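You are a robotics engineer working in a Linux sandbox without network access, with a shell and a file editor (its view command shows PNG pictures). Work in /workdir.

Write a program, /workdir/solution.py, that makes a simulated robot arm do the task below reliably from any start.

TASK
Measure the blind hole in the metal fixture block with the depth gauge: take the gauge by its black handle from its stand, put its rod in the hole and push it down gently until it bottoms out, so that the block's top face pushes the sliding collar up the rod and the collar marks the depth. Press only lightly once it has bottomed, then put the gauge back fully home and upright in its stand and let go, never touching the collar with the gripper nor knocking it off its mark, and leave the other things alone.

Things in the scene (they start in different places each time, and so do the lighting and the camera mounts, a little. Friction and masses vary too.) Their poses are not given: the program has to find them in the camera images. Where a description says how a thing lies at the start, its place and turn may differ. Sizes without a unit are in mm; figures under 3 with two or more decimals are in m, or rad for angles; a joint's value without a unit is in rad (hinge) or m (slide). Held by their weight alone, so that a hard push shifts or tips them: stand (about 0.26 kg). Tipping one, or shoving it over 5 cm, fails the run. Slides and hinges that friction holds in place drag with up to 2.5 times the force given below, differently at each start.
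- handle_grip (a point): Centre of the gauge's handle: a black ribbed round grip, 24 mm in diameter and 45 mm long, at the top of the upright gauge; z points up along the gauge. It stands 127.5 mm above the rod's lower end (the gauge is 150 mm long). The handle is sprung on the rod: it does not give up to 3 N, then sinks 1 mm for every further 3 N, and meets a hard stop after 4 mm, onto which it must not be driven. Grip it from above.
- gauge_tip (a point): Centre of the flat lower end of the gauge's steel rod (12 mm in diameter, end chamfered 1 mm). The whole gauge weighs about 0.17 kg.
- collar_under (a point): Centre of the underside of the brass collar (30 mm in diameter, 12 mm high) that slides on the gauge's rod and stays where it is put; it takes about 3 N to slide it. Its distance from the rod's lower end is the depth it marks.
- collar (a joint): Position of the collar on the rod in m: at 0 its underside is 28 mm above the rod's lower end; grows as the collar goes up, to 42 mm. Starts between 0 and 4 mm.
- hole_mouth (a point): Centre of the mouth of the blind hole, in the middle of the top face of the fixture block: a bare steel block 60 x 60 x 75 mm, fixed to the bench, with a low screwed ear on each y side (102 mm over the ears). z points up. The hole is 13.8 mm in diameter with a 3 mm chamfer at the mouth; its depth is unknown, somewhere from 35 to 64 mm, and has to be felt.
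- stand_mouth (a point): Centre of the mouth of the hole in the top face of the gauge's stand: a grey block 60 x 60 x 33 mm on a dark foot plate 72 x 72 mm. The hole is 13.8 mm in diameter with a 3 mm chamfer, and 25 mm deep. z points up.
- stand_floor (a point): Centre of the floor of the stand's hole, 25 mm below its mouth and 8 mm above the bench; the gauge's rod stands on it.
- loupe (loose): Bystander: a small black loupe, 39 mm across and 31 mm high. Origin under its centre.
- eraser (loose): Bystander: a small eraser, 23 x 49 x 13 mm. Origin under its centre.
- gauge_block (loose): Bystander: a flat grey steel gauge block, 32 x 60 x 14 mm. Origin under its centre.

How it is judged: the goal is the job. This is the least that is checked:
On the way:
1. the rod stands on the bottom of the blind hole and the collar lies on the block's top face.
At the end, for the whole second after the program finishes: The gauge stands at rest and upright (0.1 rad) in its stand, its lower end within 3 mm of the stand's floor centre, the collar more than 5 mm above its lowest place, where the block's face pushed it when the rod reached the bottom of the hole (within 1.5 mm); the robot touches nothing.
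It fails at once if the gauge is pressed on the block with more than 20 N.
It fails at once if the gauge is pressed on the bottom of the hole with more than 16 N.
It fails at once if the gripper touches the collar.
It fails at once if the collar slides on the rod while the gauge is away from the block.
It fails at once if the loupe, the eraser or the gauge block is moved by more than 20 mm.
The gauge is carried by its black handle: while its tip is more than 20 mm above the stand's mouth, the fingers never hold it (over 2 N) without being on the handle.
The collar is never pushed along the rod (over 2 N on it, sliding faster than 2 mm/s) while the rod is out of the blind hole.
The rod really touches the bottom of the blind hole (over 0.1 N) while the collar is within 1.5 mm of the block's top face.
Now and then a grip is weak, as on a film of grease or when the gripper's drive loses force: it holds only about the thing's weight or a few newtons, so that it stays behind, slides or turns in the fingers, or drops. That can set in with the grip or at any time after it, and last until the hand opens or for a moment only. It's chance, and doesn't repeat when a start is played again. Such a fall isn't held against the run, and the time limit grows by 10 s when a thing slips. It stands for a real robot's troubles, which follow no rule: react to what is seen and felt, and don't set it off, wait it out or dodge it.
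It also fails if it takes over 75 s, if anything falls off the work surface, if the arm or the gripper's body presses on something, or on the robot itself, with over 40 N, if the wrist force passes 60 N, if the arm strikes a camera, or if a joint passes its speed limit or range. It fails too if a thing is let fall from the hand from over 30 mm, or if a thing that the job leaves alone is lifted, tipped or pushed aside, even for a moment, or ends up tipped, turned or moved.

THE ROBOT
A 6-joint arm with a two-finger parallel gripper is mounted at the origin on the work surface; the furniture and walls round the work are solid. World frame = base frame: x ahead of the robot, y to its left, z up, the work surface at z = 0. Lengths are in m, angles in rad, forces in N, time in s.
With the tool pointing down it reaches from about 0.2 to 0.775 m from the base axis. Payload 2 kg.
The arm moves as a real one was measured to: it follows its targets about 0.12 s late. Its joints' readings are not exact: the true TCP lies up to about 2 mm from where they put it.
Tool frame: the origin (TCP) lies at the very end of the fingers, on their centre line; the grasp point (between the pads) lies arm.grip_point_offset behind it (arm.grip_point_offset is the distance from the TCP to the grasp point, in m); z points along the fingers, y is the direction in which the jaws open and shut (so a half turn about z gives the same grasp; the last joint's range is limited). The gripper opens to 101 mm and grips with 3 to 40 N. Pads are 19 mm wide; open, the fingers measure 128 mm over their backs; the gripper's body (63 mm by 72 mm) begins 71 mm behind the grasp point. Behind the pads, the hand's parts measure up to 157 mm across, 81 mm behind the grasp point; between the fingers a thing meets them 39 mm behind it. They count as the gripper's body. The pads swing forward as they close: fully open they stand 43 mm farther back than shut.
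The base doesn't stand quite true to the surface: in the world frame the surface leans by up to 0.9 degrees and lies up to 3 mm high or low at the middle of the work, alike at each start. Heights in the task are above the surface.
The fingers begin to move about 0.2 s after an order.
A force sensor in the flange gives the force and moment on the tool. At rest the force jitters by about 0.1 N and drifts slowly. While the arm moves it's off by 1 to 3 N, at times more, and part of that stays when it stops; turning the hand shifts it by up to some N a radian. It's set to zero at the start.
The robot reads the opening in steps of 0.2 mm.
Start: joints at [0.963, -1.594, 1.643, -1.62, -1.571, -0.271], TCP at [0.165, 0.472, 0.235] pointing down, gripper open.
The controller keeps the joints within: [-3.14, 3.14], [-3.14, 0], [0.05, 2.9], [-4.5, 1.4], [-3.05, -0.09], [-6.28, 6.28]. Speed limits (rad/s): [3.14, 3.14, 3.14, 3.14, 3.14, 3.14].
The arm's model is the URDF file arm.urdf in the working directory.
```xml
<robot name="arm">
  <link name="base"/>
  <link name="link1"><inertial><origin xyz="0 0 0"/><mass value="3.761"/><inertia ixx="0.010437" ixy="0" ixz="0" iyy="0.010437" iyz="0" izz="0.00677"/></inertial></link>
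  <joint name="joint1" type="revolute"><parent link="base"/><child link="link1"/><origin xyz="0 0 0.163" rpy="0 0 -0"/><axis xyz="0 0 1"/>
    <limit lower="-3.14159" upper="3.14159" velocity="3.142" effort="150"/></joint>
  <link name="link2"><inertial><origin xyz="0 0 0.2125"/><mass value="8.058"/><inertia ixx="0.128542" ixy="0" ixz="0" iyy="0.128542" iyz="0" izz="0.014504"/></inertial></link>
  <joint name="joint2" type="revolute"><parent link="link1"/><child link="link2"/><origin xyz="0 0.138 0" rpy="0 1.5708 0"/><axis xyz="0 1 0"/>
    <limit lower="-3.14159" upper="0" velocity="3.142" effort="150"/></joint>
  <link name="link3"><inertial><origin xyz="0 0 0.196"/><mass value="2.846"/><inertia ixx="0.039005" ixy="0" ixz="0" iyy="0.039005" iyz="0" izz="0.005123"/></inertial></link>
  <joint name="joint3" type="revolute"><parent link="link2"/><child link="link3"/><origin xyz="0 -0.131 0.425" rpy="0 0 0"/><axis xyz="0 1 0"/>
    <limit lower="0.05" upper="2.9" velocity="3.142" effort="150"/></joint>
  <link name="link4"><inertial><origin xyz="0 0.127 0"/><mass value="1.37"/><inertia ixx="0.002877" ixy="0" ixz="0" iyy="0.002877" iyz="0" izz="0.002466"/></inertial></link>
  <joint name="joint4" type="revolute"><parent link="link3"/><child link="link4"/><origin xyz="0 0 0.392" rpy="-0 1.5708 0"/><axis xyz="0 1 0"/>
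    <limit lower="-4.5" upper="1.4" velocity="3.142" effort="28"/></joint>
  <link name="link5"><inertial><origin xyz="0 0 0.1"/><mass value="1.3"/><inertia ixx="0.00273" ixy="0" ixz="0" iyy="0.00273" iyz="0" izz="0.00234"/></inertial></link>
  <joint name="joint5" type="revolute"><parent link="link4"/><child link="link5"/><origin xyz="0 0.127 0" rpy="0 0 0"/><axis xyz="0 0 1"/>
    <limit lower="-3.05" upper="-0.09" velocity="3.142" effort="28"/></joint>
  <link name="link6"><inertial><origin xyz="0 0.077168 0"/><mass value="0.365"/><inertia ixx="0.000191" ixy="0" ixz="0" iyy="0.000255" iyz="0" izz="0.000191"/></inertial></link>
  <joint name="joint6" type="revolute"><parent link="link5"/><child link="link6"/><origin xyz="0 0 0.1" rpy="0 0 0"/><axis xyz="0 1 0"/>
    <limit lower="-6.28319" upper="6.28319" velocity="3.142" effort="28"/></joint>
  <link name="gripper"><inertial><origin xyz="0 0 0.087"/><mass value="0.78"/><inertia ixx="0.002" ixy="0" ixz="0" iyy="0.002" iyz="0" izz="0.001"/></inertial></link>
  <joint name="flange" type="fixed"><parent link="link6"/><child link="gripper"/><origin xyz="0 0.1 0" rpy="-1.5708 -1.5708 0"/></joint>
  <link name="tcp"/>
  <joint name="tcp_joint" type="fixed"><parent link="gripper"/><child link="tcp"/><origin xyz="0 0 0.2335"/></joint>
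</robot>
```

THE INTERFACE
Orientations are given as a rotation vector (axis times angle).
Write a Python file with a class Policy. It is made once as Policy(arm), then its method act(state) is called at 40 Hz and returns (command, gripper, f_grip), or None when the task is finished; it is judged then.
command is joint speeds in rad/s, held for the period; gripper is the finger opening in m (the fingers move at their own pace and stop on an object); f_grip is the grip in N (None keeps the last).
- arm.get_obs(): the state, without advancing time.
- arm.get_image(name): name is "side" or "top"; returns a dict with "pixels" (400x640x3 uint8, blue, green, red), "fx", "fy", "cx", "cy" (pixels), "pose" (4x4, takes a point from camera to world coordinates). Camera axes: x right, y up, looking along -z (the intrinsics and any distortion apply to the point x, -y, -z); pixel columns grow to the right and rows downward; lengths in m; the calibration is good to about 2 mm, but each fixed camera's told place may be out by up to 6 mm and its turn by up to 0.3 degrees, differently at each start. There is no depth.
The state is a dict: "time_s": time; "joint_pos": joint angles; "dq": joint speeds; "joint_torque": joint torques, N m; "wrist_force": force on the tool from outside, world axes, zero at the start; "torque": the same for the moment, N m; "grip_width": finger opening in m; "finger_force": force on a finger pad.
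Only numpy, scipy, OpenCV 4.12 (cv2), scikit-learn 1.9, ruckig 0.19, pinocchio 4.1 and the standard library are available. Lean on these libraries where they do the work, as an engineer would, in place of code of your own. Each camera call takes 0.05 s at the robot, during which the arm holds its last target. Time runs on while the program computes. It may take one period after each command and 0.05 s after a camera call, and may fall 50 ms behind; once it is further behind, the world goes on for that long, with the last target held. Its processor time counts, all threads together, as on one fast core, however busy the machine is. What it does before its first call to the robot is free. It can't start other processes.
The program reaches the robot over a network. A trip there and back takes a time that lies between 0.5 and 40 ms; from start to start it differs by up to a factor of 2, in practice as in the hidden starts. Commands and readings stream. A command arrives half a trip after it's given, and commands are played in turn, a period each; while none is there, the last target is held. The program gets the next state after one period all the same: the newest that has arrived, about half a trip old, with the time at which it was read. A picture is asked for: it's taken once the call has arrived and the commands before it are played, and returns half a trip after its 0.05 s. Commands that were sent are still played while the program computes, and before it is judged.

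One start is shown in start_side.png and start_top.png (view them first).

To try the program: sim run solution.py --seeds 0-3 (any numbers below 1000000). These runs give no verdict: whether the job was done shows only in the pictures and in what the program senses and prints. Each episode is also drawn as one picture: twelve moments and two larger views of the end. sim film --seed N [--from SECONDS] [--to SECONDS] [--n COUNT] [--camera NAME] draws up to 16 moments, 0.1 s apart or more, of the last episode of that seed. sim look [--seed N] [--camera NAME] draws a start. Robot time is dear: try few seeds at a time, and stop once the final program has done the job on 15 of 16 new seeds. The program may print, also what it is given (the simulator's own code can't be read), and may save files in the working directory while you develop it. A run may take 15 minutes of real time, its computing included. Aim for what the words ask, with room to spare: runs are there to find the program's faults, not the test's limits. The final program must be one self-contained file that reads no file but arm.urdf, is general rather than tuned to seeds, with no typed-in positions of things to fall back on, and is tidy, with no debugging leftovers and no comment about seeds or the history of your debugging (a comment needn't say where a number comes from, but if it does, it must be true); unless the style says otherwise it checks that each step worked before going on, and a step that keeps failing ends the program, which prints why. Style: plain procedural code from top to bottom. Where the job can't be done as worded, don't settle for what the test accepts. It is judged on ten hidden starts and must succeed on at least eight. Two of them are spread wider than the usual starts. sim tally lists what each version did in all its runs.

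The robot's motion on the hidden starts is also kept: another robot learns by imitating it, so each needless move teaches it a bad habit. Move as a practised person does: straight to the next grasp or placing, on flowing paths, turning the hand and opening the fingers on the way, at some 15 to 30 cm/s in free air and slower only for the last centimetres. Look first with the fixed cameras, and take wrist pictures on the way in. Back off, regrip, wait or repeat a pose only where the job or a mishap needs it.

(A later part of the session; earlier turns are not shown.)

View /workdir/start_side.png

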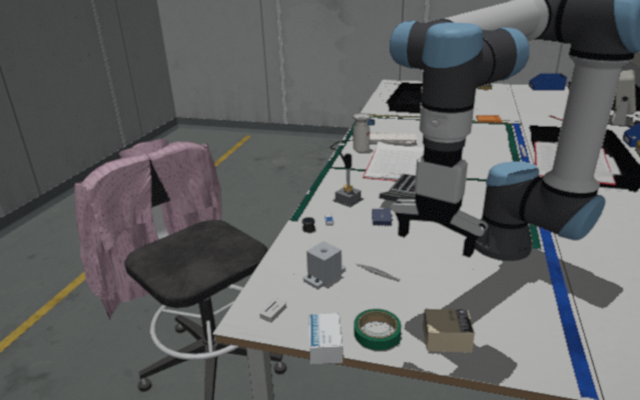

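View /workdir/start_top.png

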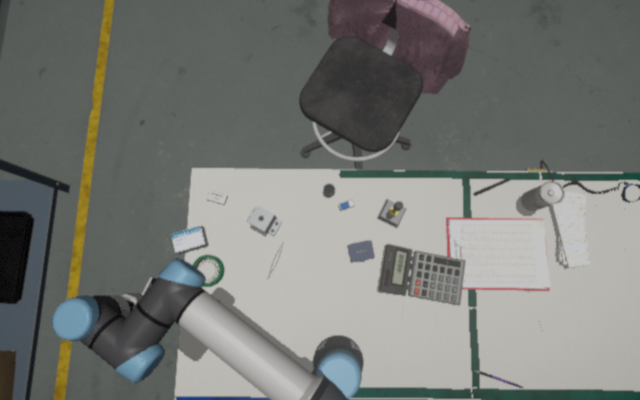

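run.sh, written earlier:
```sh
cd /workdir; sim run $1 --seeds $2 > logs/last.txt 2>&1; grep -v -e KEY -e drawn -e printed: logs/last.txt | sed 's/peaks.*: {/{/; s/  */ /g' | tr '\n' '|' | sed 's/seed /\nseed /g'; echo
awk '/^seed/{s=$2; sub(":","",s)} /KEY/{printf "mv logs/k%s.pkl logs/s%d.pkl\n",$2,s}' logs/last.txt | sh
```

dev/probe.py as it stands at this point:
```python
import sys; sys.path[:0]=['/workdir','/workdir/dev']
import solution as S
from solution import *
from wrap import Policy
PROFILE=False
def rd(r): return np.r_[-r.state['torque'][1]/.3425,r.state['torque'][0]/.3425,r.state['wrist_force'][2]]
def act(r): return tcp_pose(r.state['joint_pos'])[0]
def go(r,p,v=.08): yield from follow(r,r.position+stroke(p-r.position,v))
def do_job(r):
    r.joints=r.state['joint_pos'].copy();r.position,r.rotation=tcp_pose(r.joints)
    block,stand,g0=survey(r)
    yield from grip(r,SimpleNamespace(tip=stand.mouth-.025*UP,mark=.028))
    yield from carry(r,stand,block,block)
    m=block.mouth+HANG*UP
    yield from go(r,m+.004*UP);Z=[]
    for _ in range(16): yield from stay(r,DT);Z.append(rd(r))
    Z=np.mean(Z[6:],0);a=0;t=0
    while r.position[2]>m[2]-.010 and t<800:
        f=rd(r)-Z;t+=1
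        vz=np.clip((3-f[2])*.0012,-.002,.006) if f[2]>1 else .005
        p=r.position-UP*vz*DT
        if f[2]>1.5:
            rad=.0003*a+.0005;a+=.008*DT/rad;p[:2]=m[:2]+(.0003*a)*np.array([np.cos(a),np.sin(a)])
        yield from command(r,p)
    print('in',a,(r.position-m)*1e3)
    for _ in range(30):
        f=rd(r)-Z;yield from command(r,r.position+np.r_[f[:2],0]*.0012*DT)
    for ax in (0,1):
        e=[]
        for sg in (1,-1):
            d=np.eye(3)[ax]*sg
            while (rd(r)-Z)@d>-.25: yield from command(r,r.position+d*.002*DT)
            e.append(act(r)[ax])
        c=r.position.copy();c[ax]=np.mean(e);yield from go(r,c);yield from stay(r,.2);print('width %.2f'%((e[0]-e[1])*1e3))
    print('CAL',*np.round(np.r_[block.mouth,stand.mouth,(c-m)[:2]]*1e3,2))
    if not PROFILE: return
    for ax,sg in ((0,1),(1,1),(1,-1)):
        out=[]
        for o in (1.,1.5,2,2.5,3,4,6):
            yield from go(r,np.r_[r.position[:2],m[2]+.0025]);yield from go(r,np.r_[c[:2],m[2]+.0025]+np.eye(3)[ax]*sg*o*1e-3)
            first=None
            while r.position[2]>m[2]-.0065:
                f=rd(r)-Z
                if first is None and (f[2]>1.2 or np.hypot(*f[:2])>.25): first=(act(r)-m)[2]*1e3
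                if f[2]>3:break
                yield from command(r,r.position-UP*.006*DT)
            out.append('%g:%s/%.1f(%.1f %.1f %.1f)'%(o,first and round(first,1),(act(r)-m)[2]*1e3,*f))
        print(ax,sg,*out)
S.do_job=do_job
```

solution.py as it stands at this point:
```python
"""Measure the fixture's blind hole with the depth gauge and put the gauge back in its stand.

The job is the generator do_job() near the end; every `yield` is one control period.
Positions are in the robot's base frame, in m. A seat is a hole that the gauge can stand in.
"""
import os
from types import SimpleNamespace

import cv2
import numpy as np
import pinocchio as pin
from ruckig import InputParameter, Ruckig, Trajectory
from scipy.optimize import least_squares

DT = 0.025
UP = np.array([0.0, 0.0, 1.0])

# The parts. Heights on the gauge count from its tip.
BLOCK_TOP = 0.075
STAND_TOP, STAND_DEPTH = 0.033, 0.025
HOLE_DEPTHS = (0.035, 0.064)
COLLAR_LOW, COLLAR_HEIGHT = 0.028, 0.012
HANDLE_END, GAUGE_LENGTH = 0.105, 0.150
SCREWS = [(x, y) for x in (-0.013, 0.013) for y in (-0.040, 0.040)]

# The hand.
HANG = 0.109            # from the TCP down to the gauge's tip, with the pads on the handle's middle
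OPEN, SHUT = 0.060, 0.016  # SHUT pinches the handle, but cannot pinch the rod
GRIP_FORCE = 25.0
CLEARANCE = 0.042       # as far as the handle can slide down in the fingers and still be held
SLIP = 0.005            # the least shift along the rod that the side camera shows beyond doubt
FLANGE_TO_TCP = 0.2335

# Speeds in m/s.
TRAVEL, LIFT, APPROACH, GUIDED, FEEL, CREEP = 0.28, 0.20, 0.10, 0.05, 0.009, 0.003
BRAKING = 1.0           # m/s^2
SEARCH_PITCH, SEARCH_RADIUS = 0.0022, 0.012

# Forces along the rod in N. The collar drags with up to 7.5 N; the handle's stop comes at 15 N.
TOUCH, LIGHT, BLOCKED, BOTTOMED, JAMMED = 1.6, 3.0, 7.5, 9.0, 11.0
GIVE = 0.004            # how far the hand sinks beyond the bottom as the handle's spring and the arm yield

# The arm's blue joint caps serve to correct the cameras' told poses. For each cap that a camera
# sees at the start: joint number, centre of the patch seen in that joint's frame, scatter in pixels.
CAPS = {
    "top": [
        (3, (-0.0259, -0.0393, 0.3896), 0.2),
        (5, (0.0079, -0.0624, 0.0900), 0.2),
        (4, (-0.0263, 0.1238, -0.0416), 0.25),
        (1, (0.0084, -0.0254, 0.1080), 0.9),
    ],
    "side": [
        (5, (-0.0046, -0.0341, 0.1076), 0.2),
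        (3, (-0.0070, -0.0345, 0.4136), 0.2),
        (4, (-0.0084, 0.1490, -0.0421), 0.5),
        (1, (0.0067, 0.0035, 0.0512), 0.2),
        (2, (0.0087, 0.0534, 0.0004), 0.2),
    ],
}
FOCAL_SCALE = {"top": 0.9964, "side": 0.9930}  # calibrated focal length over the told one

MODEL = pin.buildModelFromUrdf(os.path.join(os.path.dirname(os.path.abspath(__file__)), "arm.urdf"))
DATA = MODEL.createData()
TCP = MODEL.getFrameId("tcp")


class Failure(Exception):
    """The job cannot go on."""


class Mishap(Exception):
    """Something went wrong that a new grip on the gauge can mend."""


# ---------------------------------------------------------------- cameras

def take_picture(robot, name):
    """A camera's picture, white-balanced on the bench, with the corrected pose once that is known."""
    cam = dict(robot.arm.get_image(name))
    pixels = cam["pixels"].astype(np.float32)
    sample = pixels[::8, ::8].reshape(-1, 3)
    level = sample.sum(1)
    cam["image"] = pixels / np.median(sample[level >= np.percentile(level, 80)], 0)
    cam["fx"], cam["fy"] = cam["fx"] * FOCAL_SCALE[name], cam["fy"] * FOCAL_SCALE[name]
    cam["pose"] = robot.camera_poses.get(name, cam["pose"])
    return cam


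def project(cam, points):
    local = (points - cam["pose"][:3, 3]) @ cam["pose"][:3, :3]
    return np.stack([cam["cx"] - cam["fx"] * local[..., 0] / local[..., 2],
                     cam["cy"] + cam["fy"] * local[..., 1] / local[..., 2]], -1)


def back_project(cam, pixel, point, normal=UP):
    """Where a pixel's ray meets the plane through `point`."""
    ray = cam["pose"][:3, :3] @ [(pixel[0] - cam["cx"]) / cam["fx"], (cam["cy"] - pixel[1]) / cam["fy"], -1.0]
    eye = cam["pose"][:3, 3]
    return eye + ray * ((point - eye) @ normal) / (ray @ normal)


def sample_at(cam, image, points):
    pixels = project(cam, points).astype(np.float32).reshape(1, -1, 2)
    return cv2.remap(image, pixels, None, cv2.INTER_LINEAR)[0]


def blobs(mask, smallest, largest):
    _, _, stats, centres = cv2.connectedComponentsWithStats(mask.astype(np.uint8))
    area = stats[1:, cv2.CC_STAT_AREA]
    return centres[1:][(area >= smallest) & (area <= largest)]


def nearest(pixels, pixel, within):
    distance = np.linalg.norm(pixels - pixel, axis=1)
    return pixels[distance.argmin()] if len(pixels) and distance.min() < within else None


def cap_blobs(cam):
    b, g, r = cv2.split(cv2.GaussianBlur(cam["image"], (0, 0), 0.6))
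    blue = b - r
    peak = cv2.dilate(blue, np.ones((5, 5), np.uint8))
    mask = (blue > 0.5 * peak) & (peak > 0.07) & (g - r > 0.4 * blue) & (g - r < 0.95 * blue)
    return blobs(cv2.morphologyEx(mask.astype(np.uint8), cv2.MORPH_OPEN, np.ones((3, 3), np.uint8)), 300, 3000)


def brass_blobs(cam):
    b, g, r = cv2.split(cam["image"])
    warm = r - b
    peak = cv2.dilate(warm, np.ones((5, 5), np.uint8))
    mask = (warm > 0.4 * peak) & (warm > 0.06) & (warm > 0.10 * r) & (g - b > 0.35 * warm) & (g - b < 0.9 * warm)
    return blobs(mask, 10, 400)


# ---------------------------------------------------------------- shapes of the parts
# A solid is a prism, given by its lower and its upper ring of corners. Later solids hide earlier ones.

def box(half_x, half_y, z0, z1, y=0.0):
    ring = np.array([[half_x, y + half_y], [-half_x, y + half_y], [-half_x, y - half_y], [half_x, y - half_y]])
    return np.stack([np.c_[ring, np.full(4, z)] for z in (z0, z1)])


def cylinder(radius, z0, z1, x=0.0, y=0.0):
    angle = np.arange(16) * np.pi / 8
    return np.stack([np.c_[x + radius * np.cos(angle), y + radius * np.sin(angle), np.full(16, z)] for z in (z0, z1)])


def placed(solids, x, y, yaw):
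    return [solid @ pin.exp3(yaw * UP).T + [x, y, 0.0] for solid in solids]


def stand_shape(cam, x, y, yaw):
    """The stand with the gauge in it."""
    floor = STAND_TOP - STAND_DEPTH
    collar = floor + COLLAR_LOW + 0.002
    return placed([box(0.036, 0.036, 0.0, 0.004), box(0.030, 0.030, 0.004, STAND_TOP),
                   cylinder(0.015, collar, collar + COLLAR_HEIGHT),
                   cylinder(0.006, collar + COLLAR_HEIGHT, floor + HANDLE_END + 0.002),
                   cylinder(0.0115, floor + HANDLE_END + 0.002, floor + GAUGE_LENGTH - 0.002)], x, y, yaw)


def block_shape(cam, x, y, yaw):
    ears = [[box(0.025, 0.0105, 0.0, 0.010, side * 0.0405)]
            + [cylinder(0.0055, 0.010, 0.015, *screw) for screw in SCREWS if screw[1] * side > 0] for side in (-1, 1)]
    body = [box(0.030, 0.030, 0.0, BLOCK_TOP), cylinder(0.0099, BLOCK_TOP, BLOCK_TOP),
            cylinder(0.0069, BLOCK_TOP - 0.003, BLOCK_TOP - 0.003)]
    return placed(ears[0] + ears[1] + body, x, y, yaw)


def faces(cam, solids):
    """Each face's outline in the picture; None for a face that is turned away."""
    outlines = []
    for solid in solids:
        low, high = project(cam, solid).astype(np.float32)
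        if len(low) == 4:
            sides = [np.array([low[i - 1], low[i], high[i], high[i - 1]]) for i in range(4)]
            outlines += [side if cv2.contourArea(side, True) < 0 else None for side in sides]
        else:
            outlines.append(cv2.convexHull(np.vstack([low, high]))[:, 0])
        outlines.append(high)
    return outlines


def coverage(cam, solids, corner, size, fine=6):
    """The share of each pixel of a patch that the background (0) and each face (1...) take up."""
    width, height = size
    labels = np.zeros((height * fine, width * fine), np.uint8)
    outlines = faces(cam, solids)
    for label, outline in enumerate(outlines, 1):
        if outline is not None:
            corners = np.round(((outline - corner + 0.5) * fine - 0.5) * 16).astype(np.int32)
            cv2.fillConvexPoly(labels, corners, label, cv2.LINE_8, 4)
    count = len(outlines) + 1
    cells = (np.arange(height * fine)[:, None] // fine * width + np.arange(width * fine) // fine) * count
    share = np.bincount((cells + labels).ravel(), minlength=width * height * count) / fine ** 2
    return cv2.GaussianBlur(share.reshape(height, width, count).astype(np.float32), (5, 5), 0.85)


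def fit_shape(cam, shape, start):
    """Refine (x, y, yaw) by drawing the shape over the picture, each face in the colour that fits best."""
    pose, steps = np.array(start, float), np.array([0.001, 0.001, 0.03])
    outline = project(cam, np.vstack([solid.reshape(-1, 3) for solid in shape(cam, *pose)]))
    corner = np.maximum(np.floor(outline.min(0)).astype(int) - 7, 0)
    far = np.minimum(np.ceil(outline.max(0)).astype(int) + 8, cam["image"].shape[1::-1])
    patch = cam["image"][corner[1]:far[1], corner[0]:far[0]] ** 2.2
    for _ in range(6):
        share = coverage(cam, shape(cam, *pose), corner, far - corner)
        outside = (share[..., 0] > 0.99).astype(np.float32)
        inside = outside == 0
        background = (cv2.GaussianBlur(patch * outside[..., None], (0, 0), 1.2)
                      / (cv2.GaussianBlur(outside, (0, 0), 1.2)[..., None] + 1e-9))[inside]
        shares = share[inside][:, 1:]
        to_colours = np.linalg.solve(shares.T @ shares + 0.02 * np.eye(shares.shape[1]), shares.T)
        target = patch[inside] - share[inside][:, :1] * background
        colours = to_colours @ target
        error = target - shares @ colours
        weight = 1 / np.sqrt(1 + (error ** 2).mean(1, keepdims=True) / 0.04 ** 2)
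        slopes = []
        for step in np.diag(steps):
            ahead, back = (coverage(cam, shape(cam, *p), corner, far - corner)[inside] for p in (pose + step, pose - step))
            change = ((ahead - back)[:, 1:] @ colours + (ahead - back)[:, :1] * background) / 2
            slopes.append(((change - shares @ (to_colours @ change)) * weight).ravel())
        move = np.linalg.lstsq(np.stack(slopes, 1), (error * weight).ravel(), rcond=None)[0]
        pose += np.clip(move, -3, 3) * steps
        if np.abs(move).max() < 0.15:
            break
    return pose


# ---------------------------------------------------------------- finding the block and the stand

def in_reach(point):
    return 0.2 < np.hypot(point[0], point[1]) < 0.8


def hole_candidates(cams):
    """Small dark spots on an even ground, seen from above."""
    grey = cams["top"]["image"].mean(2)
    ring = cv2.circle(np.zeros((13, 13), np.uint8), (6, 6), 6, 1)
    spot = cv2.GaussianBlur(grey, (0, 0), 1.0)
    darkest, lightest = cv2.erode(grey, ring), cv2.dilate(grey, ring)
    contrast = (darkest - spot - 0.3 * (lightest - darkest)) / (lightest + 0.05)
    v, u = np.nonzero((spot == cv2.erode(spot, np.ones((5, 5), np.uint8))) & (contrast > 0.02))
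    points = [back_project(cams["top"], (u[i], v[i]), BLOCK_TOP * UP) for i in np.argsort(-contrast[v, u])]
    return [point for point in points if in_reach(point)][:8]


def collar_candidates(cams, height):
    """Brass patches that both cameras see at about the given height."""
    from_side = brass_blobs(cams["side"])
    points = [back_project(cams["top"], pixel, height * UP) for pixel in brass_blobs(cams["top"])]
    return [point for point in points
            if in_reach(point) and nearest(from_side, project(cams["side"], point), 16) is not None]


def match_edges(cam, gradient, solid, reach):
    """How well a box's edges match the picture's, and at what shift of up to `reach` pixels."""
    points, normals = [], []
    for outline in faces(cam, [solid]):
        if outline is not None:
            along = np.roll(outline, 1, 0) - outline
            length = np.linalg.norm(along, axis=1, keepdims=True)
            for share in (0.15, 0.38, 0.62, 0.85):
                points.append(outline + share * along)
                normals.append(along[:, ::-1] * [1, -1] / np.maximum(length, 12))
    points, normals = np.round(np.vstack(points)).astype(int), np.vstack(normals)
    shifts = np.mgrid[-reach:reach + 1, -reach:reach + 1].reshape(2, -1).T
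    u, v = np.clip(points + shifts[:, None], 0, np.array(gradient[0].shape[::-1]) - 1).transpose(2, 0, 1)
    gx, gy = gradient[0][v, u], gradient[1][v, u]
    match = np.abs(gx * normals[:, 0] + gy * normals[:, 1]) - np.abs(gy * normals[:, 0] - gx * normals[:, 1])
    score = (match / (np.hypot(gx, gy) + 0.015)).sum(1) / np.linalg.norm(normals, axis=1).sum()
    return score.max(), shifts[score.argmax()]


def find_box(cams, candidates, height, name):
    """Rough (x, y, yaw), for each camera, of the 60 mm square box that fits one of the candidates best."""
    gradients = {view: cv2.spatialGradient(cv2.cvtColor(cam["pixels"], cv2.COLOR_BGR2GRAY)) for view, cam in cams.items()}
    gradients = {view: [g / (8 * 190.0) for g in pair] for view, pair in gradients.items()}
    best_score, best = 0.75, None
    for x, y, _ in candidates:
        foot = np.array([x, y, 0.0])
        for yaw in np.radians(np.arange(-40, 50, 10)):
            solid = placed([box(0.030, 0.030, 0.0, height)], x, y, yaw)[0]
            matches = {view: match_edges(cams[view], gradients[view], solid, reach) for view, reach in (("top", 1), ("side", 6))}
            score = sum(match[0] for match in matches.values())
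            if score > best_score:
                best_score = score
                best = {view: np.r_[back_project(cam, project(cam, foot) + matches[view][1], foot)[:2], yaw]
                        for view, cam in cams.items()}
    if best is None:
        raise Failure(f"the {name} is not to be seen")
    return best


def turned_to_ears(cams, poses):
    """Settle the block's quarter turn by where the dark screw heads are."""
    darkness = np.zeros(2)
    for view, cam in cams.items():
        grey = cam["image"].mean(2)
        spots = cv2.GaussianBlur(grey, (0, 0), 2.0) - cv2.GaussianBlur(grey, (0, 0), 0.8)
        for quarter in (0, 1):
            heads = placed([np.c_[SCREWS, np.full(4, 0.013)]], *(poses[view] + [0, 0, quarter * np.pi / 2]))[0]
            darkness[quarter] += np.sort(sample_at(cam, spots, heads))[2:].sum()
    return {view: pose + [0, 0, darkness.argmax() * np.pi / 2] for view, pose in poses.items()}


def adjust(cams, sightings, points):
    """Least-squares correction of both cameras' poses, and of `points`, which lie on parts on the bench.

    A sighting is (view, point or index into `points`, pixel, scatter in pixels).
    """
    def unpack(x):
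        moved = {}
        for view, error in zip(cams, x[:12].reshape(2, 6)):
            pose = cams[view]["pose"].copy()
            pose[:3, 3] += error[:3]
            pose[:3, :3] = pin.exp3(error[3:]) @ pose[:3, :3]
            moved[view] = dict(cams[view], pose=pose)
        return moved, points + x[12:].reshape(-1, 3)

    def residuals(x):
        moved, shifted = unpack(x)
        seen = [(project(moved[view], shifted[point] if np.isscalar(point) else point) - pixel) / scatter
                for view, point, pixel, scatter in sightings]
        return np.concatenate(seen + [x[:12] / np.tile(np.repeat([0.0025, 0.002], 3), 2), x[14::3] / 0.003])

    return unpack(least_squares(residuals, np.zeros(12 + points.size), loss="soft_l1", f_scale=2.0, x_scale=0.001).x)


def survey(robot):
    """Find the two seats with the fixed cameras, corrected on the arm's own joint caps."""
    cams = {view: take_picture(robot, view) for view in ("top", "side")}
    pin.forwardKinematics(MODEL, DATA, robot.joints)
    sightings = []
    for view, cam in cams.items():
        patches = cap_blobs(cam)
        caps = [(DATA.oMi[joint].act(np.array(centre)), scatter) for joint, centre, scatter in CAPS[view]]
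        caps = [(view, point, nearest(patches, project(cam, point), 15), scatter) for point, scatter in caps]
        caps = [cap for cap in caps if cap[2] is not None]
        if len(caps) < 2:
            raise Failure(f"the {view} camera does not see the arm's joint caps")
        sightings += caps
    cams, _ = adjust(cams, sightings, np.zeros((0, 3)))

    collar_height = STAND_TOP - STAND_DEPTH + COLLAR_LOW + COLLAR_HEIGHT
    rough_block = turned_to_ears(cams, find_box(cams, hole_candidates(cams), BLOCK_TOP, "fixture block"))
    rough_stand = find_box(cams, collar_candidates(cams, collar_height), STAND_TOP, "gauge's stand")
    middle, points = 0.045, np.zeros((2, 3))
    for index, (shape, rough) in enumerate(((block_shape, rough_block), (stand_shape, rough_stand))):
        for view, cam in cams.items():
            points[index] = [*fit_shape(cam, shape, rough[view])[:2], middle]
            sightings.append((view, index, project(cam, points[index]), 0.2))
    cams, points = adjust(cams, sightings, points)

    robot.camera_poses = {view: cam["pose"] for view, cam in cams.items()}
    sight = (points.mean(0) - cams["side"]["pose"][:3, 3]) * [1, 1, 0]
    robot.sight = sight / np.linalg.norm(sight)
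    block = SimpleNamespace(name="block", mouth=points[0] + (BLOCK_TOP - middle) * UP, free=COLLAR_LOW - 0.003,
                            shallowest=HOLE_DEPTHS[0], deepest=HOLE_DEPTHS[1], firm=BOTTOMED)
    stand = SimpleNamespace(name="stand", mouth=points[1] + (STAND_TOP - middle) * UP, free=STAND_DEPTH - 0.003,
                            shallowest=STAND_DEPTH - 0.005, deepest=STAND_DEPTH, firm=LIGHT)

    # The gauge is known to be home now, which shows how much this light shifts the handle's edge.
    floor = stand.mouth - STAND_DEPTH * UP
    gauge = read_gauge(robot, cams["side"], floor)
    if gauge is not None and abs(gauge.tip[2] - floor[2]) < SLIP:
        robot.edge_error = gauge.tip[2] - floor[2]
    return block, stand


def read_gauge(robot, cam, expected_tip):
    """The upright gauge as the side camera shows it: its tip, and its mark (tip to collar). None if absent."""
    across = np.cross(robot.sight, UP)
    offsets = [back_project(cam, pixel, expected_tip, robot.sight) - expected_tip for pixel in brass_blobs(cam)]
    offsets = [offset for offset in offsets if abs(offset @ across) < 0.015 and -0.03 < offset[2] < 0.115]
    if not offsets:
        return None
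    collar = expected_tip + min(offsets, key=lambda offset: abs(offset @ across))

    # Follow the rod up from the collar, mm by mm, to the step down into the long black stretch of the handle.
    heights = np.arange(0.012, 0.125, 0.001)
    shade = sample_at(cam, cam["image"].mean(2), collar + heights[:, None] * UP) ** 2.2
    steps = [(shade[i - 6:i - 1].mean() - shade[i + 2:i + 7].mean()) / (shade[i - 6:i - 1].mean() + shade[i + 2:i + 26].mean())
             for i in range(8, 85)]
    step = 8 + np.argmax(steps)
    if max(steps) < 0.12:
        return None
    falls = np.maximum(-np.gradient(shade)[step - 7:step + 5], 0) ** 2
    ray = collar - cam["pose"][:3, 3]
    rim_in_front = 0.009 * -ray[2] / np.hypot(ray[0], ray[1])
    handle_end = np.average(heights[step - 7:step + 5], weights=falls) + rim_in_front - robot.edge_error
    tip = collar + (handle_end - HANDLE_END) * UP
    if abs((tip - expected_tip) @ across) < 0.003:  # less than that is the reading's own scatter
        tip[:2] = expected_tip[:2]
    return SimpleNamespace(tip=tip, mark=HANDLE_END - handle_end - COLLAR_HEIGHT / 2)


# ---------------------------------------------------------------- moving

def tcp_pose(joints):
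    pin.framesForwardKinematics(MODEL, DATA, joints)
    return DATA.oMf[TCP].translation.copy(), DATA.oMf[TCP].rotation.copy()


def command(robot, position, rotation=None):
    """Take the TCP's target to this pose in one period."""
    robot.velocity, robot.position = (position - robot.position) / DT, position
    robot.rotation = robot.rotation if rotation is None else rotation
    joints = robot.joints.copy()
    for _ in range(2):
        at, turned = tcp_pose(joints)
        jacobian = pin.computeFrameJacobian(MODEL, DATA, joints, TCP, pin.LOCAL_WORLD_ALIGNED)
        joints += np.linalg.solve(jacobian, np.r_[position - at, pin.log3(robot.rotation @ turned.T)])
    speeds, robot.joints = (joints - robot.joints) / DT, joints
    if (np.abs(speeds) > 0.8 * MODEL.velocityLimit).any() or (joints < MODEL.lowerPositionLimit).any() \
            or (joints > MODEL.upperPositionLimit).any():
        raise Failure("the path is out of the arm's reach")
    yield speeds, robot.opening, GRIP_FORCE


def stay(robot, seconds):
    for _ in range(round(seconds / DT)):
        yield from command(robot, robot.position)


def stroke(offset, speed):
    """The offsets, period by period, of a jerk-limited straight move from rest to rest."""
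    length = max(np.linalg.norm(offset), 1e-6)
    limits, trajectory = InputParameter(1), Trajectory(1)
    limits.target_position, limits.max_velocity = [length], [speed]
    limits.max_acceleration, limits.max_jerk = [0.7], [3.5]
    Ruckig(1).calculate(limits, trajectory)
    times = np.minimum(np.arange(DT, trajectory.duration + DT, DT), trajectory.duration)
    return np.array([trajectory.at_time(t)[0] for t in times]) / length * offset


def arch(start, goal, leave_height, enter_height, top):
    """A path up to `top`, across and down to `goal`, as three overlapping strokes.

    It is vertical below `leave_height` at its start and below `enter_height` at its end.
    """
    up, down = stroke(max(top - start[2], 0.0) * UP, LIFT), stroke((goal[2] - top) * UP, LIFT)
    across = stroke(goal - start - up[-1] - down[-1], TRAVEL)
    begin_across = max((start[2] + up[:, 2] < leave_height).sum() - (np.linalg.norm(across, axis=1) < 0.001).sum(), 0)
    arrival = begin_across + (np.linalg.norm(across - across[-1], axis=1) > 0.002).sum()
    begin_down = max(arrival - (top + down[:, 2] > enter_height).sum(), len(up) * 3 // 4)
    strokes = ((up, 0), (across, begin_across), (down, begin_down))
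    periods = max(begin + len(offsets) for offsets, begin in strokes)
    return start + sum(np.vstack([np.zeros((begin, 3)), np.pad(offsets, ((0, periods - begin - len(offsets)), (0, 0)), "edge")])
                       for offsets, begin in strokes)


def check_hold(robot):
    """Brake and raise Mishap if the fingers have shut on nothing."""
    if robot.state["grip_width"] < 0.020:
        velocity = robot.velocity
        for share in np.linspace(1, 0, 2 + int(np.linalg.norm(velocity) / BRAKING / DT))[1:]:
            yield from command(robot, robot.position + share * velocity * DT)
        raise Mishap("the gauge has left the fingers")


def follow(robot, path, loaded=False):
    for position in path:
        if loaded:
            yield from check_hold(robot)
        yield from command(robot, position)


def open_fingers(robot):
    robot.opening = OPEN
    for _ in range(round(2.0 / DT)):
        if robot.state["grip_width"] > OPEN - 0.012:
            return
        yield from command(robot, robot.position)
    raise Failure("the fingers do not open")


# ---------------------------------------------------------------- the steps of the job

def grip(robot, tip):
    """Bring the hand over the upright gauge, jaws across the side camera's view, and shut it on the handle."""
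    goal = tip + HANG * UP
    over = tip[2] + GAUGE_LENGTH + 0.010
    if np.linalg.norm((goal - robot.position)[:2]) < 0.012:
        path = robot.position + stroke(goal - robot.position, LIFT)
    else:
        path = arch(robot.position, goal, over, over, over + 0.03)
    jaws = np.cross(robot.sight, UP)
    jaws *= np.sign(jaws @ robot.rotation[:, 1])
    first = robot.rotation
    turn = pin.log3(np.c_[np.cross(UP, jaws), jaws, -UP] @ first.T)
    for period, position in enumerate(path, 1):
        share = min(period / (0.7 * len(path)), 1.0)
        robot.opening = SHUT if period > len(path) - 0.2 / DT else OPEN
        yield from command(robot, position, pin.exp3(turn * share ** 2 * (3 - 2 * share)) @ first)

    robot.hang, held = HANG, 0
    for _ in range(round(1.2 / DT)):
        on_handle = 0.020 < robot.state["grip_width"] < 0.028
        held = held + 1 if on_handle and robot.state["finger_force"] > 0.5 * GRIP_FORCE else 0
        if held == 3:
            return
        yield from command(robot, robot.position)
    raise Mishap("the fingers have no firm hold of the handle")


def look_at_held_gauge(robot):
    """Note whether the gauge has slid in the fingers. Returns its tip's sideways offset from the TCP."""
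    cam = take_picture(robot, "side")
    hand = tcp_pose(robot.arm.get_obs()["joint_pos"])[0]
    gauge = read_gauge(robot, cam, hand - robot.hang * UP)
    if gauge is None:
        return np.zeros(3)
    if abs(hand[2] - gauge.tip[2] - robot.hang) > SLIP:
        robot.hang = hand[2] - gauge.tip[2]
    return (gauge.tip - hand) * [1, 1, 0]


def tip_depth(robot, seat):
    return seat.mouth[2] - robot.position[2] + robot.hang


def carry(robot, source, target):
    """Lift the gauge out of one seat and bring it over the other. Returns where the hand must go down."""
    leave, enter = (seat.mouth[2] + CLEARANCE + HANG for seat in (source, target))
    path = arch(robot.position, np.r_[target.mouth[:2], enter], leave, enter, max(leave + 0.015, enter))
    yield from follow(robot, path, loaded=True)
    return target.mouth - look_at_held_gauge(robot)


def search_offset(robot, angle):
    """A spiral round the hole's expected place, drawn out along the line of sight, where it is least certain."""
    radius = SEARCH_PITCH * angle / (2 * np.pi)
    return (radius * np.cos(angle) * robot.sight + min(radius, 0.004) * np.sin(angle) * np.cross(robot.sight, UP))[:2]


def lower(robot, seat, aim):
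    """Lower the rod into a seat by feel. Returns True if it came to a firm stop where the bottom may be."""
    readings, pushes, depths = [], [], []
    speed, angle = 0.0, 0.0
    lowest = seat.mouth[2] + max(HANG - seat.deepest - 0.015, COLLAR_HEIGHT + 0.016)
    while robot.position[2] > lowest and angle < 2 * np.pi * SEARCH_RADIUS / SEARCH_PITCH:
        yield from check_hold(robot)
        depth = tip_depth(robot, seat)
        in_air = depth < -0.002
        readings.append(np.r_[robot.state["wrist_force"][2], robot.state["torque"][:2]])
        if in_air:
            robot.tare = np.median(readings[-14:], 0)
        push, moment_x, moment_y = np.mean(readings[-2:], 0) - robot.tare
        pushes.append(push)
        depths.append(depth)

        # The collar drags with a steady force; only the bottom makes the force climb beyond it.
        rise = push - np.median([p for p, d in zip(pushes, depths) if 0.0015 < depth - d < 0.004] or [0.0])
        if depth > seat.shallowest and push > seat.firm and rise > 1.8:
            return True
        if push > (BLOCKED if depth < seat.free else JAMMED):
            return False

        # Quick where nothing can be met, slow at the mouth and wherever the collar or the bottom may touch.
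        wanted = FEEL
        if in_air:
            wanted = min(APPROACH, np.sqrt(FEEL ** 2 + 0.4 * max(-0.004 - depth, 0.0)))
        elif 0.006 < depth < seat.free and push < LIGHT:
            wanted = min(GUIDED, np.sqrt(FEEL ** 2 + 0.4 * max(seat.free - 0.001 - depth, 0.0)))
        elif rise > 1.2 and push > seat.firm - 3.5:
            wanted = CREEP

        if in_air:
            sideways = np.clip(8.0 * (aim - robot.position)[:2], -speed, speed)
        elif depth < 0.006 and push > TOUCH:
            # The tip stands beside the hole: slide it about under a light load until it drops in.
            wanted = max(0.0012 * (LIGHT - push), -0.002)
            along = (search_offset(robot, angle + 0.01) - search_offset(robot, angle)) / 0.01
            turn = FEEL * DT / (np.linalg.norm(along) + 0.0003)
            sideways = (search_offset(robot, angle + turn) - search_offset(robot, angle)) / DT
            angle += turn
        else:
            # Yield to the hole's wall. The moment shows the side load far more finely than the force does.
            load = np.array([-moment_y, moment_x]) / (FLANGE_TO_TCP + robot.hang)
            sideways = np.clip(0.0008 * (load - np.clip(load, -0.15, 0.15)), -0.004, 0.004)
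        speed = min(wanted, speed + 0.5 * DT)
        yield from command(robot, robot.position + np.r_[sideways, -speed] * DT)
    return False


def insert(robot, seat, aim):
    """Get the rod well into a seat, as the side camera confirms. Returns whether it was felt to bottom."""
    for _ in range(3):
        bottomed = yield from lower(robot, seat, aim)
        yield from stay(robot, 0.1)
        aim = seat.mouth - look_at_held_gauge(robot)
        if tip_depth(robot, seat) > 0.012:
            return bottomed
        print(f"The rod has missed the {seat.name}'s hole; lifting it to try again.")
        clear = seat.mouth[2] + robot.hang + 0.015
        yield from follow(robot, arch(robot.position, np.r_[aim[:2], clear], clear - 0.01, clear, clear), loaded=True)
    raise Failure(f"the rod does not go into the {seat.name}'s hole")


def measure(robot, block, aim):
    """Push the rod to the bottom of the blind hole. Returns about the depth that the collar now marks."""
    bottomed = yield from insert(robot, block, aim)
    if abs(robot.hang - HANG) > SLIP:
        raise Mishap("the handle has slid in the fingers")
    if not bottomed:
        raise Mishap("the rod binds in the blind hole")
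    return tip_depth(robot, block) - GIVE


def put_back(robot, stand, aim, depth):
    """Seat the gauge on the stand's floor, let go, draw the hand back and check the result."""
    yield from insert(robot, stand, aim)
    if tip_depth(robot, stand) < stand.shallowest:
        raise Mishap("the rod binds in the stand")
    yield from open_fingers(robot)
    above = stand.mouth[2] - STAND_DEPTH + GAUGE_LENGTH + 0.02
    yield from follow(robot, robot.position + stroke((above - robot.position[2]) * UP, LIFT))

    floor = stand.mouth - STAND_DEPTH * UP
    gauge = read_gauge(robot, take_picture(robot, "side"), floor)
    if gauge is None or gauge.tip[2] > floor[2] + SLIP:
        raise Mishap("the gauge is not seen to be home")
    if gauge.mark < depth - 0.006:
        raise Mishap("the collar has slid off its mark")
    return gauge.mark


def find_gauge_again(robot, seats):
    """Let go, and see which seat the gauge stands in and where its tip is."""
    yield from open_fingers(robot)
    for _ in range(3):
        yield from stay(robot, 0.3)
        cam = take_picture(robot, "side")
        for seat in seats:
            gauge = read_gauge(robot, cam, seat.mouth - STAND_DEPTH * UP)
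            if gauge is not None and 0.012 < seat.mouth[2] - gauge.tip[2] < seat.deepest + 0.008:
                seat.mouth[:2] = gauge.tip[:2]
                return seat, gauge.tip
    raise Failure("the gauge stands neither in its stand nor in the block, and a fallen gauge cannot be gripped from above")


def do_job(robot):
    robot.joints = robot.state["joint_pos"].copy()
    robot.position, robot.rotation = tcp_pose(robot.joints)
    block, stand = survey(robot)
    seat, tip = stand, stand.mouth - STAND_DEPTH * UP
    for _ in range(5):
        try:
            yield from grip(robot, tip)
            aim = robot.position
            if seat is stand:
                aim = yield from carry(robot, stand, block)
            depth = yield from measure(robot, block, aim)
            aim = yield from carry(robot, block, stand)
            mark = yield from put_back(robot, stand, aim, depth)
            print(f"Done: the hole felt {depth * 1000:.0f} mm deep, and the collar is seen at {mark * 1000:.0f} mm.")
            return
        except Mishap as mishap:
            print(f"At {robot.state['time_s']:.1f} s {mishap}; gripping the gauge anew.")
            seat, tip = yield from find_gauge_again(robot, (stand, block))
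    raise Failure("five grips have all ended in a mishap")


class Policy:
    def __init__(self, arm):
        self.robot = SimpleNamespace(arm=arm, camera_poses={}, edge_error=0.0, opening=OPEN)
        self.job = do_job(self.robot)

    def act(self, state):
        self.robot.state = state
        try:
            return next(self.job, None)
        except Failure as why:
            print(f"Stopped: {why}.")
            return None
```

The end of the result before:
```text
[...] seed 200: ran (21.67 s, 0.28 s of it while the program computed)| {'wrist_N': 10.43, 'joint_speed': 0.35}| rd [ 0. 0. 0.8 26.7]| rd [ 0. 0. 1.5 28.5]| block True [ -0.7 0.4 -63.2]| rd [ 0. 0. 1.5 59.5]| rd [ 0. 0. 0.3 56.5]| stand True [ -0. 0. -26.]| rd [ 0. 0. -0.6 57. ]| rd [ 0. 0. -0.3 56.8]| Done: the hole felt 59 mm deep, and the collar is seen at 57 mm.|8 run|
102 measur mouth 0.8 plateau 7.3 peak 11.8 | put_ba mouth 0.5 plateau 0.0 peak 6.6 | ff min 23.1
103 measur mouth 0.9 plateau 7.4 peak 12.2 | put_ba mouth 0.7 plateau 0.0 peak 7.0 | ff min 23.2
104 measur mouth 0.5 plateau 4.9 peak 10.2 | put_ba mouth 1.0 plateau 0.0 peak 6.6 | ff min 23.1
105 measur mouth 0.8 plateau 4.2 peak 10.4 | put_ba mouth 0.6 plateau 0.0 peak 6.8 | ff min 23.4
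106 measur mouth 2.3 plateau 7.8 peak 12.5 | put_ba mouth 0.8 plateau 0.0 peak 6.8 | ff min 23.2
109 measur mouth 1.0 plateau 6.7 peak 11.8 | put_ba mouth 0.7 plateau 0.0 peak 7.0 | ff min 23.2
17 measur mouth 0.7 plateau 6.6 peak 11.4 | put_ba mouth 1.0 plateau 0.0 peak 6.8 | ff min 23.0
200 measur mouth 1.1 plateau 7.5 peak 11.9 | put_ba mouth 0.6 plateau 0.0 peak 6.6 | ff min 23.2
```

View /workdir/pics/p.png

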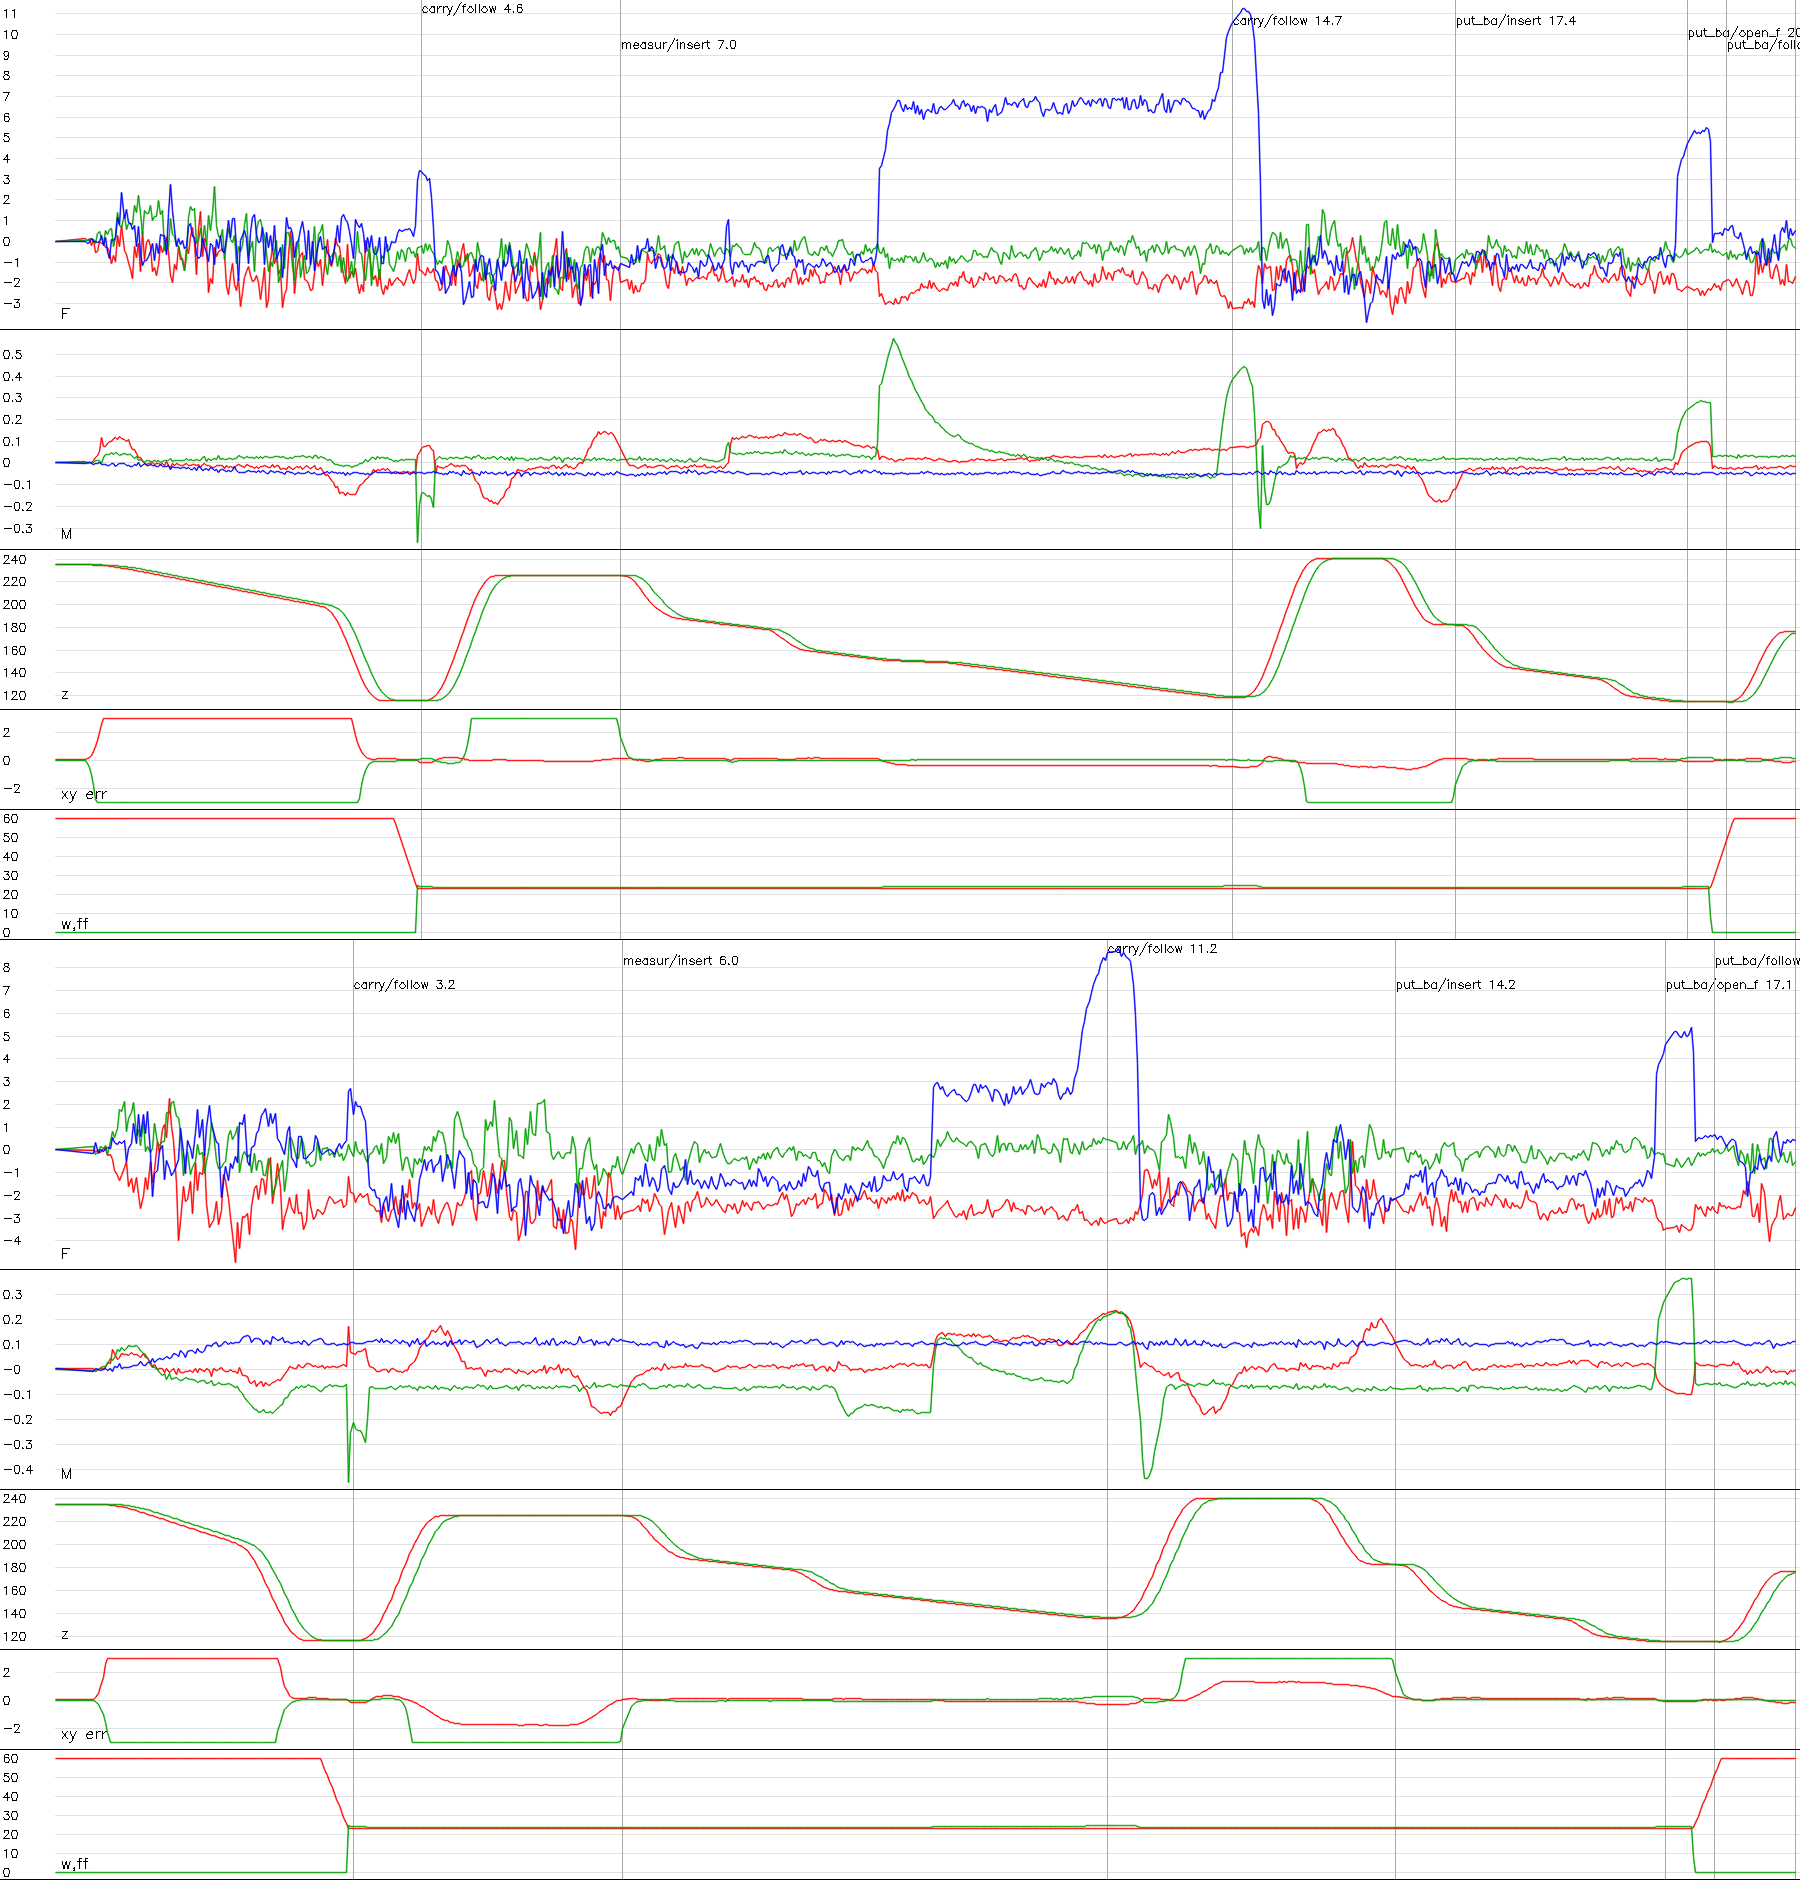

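```bash
cd /workdir; python - <<'E'
s=open('solution.py').read()
s=s.replace('''    tip = collar + (handle_end - HANDLE_END) * UP
''','''    tip, mark = collar + (handle_end - HANDLE_END) * UP, HANDLE_END - handle_end - COLLAR_HEIGHT / 2
    if not 0.022 < mark < 0.074:
        return None
''').replace("return SimpleNamespace(tip=tip, mark=HANDLE_END - handle_end - COLLAR_HEIGHT / 2)","return SimpleNamespace(tip=tip, mark=mark)")
s=s.replace('''    if gauge is None:
        return np.zeros(3)
''','''    robot.mark = None if gauge is None else gauge.mark
    if gauge is None:
        return np.zeros(3)
''')
s=s.replace('''def put_back(robot, stand, aim, depth):
    """Seat the gauge on the stand's floor, let go, draw the hand back and check the result."""
''','''def put_back(robot, stand, aim):
    """Seat the gauge on the stand's floor, let go, draw the hand back and check the result."""
    mark_on_arrival = robot.mark
''').replace("if gauge.mark < depth - 0.006:","if mark_on_arrival is not None and gauge.mark < mark_on_arrival - 0.0035:").replace("put_back(robot, stand, aim, depth)","put_back(robot, stand, aim)")
s=s.replace('''            print(f"At {robot.state['time_s']:.1f} s {mishap}; gripping the gauge anew.")
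            seat, tip = yield from find_gauge_again(robot, (stand, block))
''','''            print(f"At {robot.state['time_s']:.1f} s {mishap}.")
            seat, tip = yield from find_gauge_again(robot, (stand, block))
            if seat is stand and robot.state["time_s"] > LAST_RESTART:
                raise Failure("too little time is left to measure again")
''').replace('''SEARCH_PITCH, SEARCH_RADIUS = 0.0022, 0.012
''','''SEARCH_PITCH, SEARCH_RADIUS = 0.0022, 0.012
LAST_RESTART = 52.0     # s; the whole job takes up to about 23 s of the 75 s allowed
''')
open('solution.py','w').write(s)
E
cat > dev/fault.py <<'E'
import sys; sys.path[:0]=['/workdir','/workdir/dev']
import numpy as np, solution as S, wrap
MODE='@M@'
_sv=S.survey
def sv(r):
    b,s=_sv(r);r.b,r.s=b,s;ac=np.cross(r.sight,S.UP)
    if MODE=='off1': b.mouth+=.004*r.sight+.002*ac
    if MODE=='off2': b.mouth-=.009*r.sight
    return b,s
S.survey=sv
_pb=S.put_back
def pb(r,s,aim):
    if MODE=='off1': aim=aim-.004*r.sight
    if MODE=='off2': aim=aim+.003*np.cross(r.sight,S.UP)
    return (yield from _pb(r,s,aim))
S.put_back=pb
class Policy(wrap.Policy):
    on=None;done=False;n=0
    def act(s,st):
        if s.on is not None and not s.done: st=dict(st,finger_force=max(st['finger_force'],23.))
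        c=super().act(st)
        if c is None:return c
        r=s.p.robot;tag=s.log[-1][0];t=st['time_s'];seen={l[0] for l in s.log}
        db=S.tip_depth(r,r.b) if hasattr(r,'hang') else -1;ds=S.tip_depth(r,r.s) if hasattr(r,'hang') else -1
        meas=any(x.startswith('measur') for x in seen)
        trig=dict(weak=tag.startswith('carry'),behind=tag.startswith('carry'),behind2=tag.startswith('carry') and meas,
                  push=tag.startswith('measur') and db>.036,put=tag.startswith('put_ba') and ds>.002,weakput=tag.startswith('carry') and meas).get(MODE,False)
        if trig and s.on is None: s.on=t;print('FAULT',MODE,round(t,1))
        if s.on is not None and not s.done:
            if c[1]==S.OPEN: s.done=True
            elif MODE.startswith('weak'): return c[0],c[1],3.
            elif MODE=='push':
                if t<s.on+1.: return c[0],.0255,c[2]
            elif t<s.on+.55: return c[0],.0255,c[2]
        return c
E
i=300; for m in off1 off2 weak behind behind2 push put; do i=$((i+1)); sed "s/@M@/$m/" dev/fault.py > dev/f_$m.py; echo == $m; sh dev/run.sh dev/f_$m.py $i; done
```

```text
== off1

seed 301: ran (26.07 s, 0.19 s of it while the program computed)| {'wrist_N': 7.89, 'joint_speed': 0.38}| rd [ 0. 0. -1.2 31.8]| rd [ 0. 0. 0.1 30.7]| block True [ 0.9 3.3 -50.6]| rd [ 0. 0. -0.4 48.9]| rd [ 0. 0. 1.3 46. ]| stand True [ 1.1 0.1 -25.7]| rd [ 0. 0. 0.3 47.9]| rd [ 0. 0. -0.6 48.4]| Done: the hole felt 47 mm deep, and the collar is seen at 48 mm.|1 run|
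== off2

seed 302: ran (32.73 s, 0.28 s of it while the program computed)| {'wrist_N': 9.07, 'joint_speed': 0.37}| rd [ 0. 0. 1. 27.9]| rd [ 0. 0. -0.7 28.5]| block True [ 1.8 -8.7 -39.4]| rd [ 0. 0. -1. 37.4]| rd [ 0. 0. -0.5 36.6]| stand True [ -1.2 -2. -25.9]| rd [ 0. 0. 0.2 35.6]| rd [ 0. 0. 0.5 35.1]| Done: the hole felt 35 mm deep, and the collar is seen at 35 mm.|1 run|
== weak

seed 303: ran (23.27 s, 0.36 s of it while the program computed)| {'wrist_N': 8.01, 'joint_speed': 0.36}| rd [ 0. 0. 1.2 29.1]| FAULT weak 4.8| rd [ 0. 0. 0.3 29.8]| block True [ -0.5 -0.2 -62.3]| rd [ 0. 0. 0. 59.7]| rd [ 0. 0. 0.8 57.9]| stand True [ 0. -0. -26.9]| rd [ 0. 0. 1.5 58.8]| rd [ 0. 0. 0.1 58.5]| Done: the hole felt 58 mm deep, and the collar is seen at 58 mm.|1 run|
== behind

seed 304: ran (25.41 s, 0.29 s of it while the program computed)| {'wrist_N': 8.98, 'joint_speed': 0.35}| rd [ 0. 0. 0.4 26.4]| FAULT behind 3.2| At 4.2 s the gauge has left the fingers.| rd [ 0. 0. 0.1 26.9]| rd [ 0. 0. 0.9 28.7]| block True [ -0.3 0.6 -68. ]| rd [ 0. 0. 0.6 65. ]| rd [ 0. 0. -0.5 64.2]| stand True [ 0.1 0. -25.7]| rd [ 0. 0. -0.8 64.3]| rd [ 0. 0. -0.1 62.8]| Done: the hole felt 64 mm deep, and the collar is seen at 63 mm.|1 run|
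== behind2

seed 305: ran (25.34 s, 0.29 s of it while the program computed)| {'wrist_N': 7.32, 'joint_speed': 0.37}| rd [ 0. 0. 1.5 27.7]| rd [ 0. 0. 0.2 28.8]| block True [ -0.1 -0.1 -58.4]| rd [ 0. 0. -1. 55.9]| FAULT behind2 13.1| At 14.0 s the gauge has left the fingers.| rd None| rd [ 0. 0. -32. 54.7]| block True [ -0.1 -0. -59.2]| rd [ 0. 0. -0.1 56.3]| rd [ 0. 0. 0.6 55. ]| stand True [ 0.1 -0. -26.6]| rd [ 0. 0. 0.8 56. ]| rd [ 0. 0. -0.5 56.8]| Done: the hole felt 55 mm deep, and the collar is seen at 57 mm.|1 run|
== push

seed 306: ran (22.98 s, 0.31 s of it while the program computed)| {'wrist_N': 8.8, 'joint_speed': 0.37}| rd [ 0. 0. 1.1 27.6]| rd [ 0. 0. 0.4 28.8]| FAULT push 10.3| block True [ -0.7 -0.3 -50.1]| rd [ 0. 0. 9.4 37.6]| At 12.6 s the handle has slid in the fingers.| rd None| rd [ 0. 0. -12.7 35.4]| block True [ -0.1 -0. -40.4]| rd [ 0. 0. -0.4 38. ]| rd [ 0. 0. -0.5 36.9]| stand True [ 0.5 -0.1 -25.9]| rd [ 0. 0. -0.3 36.8]| rd [ 0. 0. -0. 36.]| Done: the hole felt 36 mm deep, and the collar is seen at 36 mm.|1 run|
== put

seed 307: ran (19.47 s, 0.28 s of it while the program computed)| {'wrist_N': 10.42, 'joint_speed': 0.35}| rd [ 0. 0. 1. 27.9]| rd [ 0. 0. 0.7 31.2]| block True [ -0.4 0.3 -43.2]| rd [ 0. 0. 1.2 41.5]| rd [ 0. 0. 0.2 37.3]| stand True [ 0. 0. -25.9]| rd [ 0. 0. 0.1 37. ]| rd [ 0. 0. 0.1 36.5]| Done: the hole felt 39 mm deep, and the collar is seen at 37 mm.|1 run|
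```

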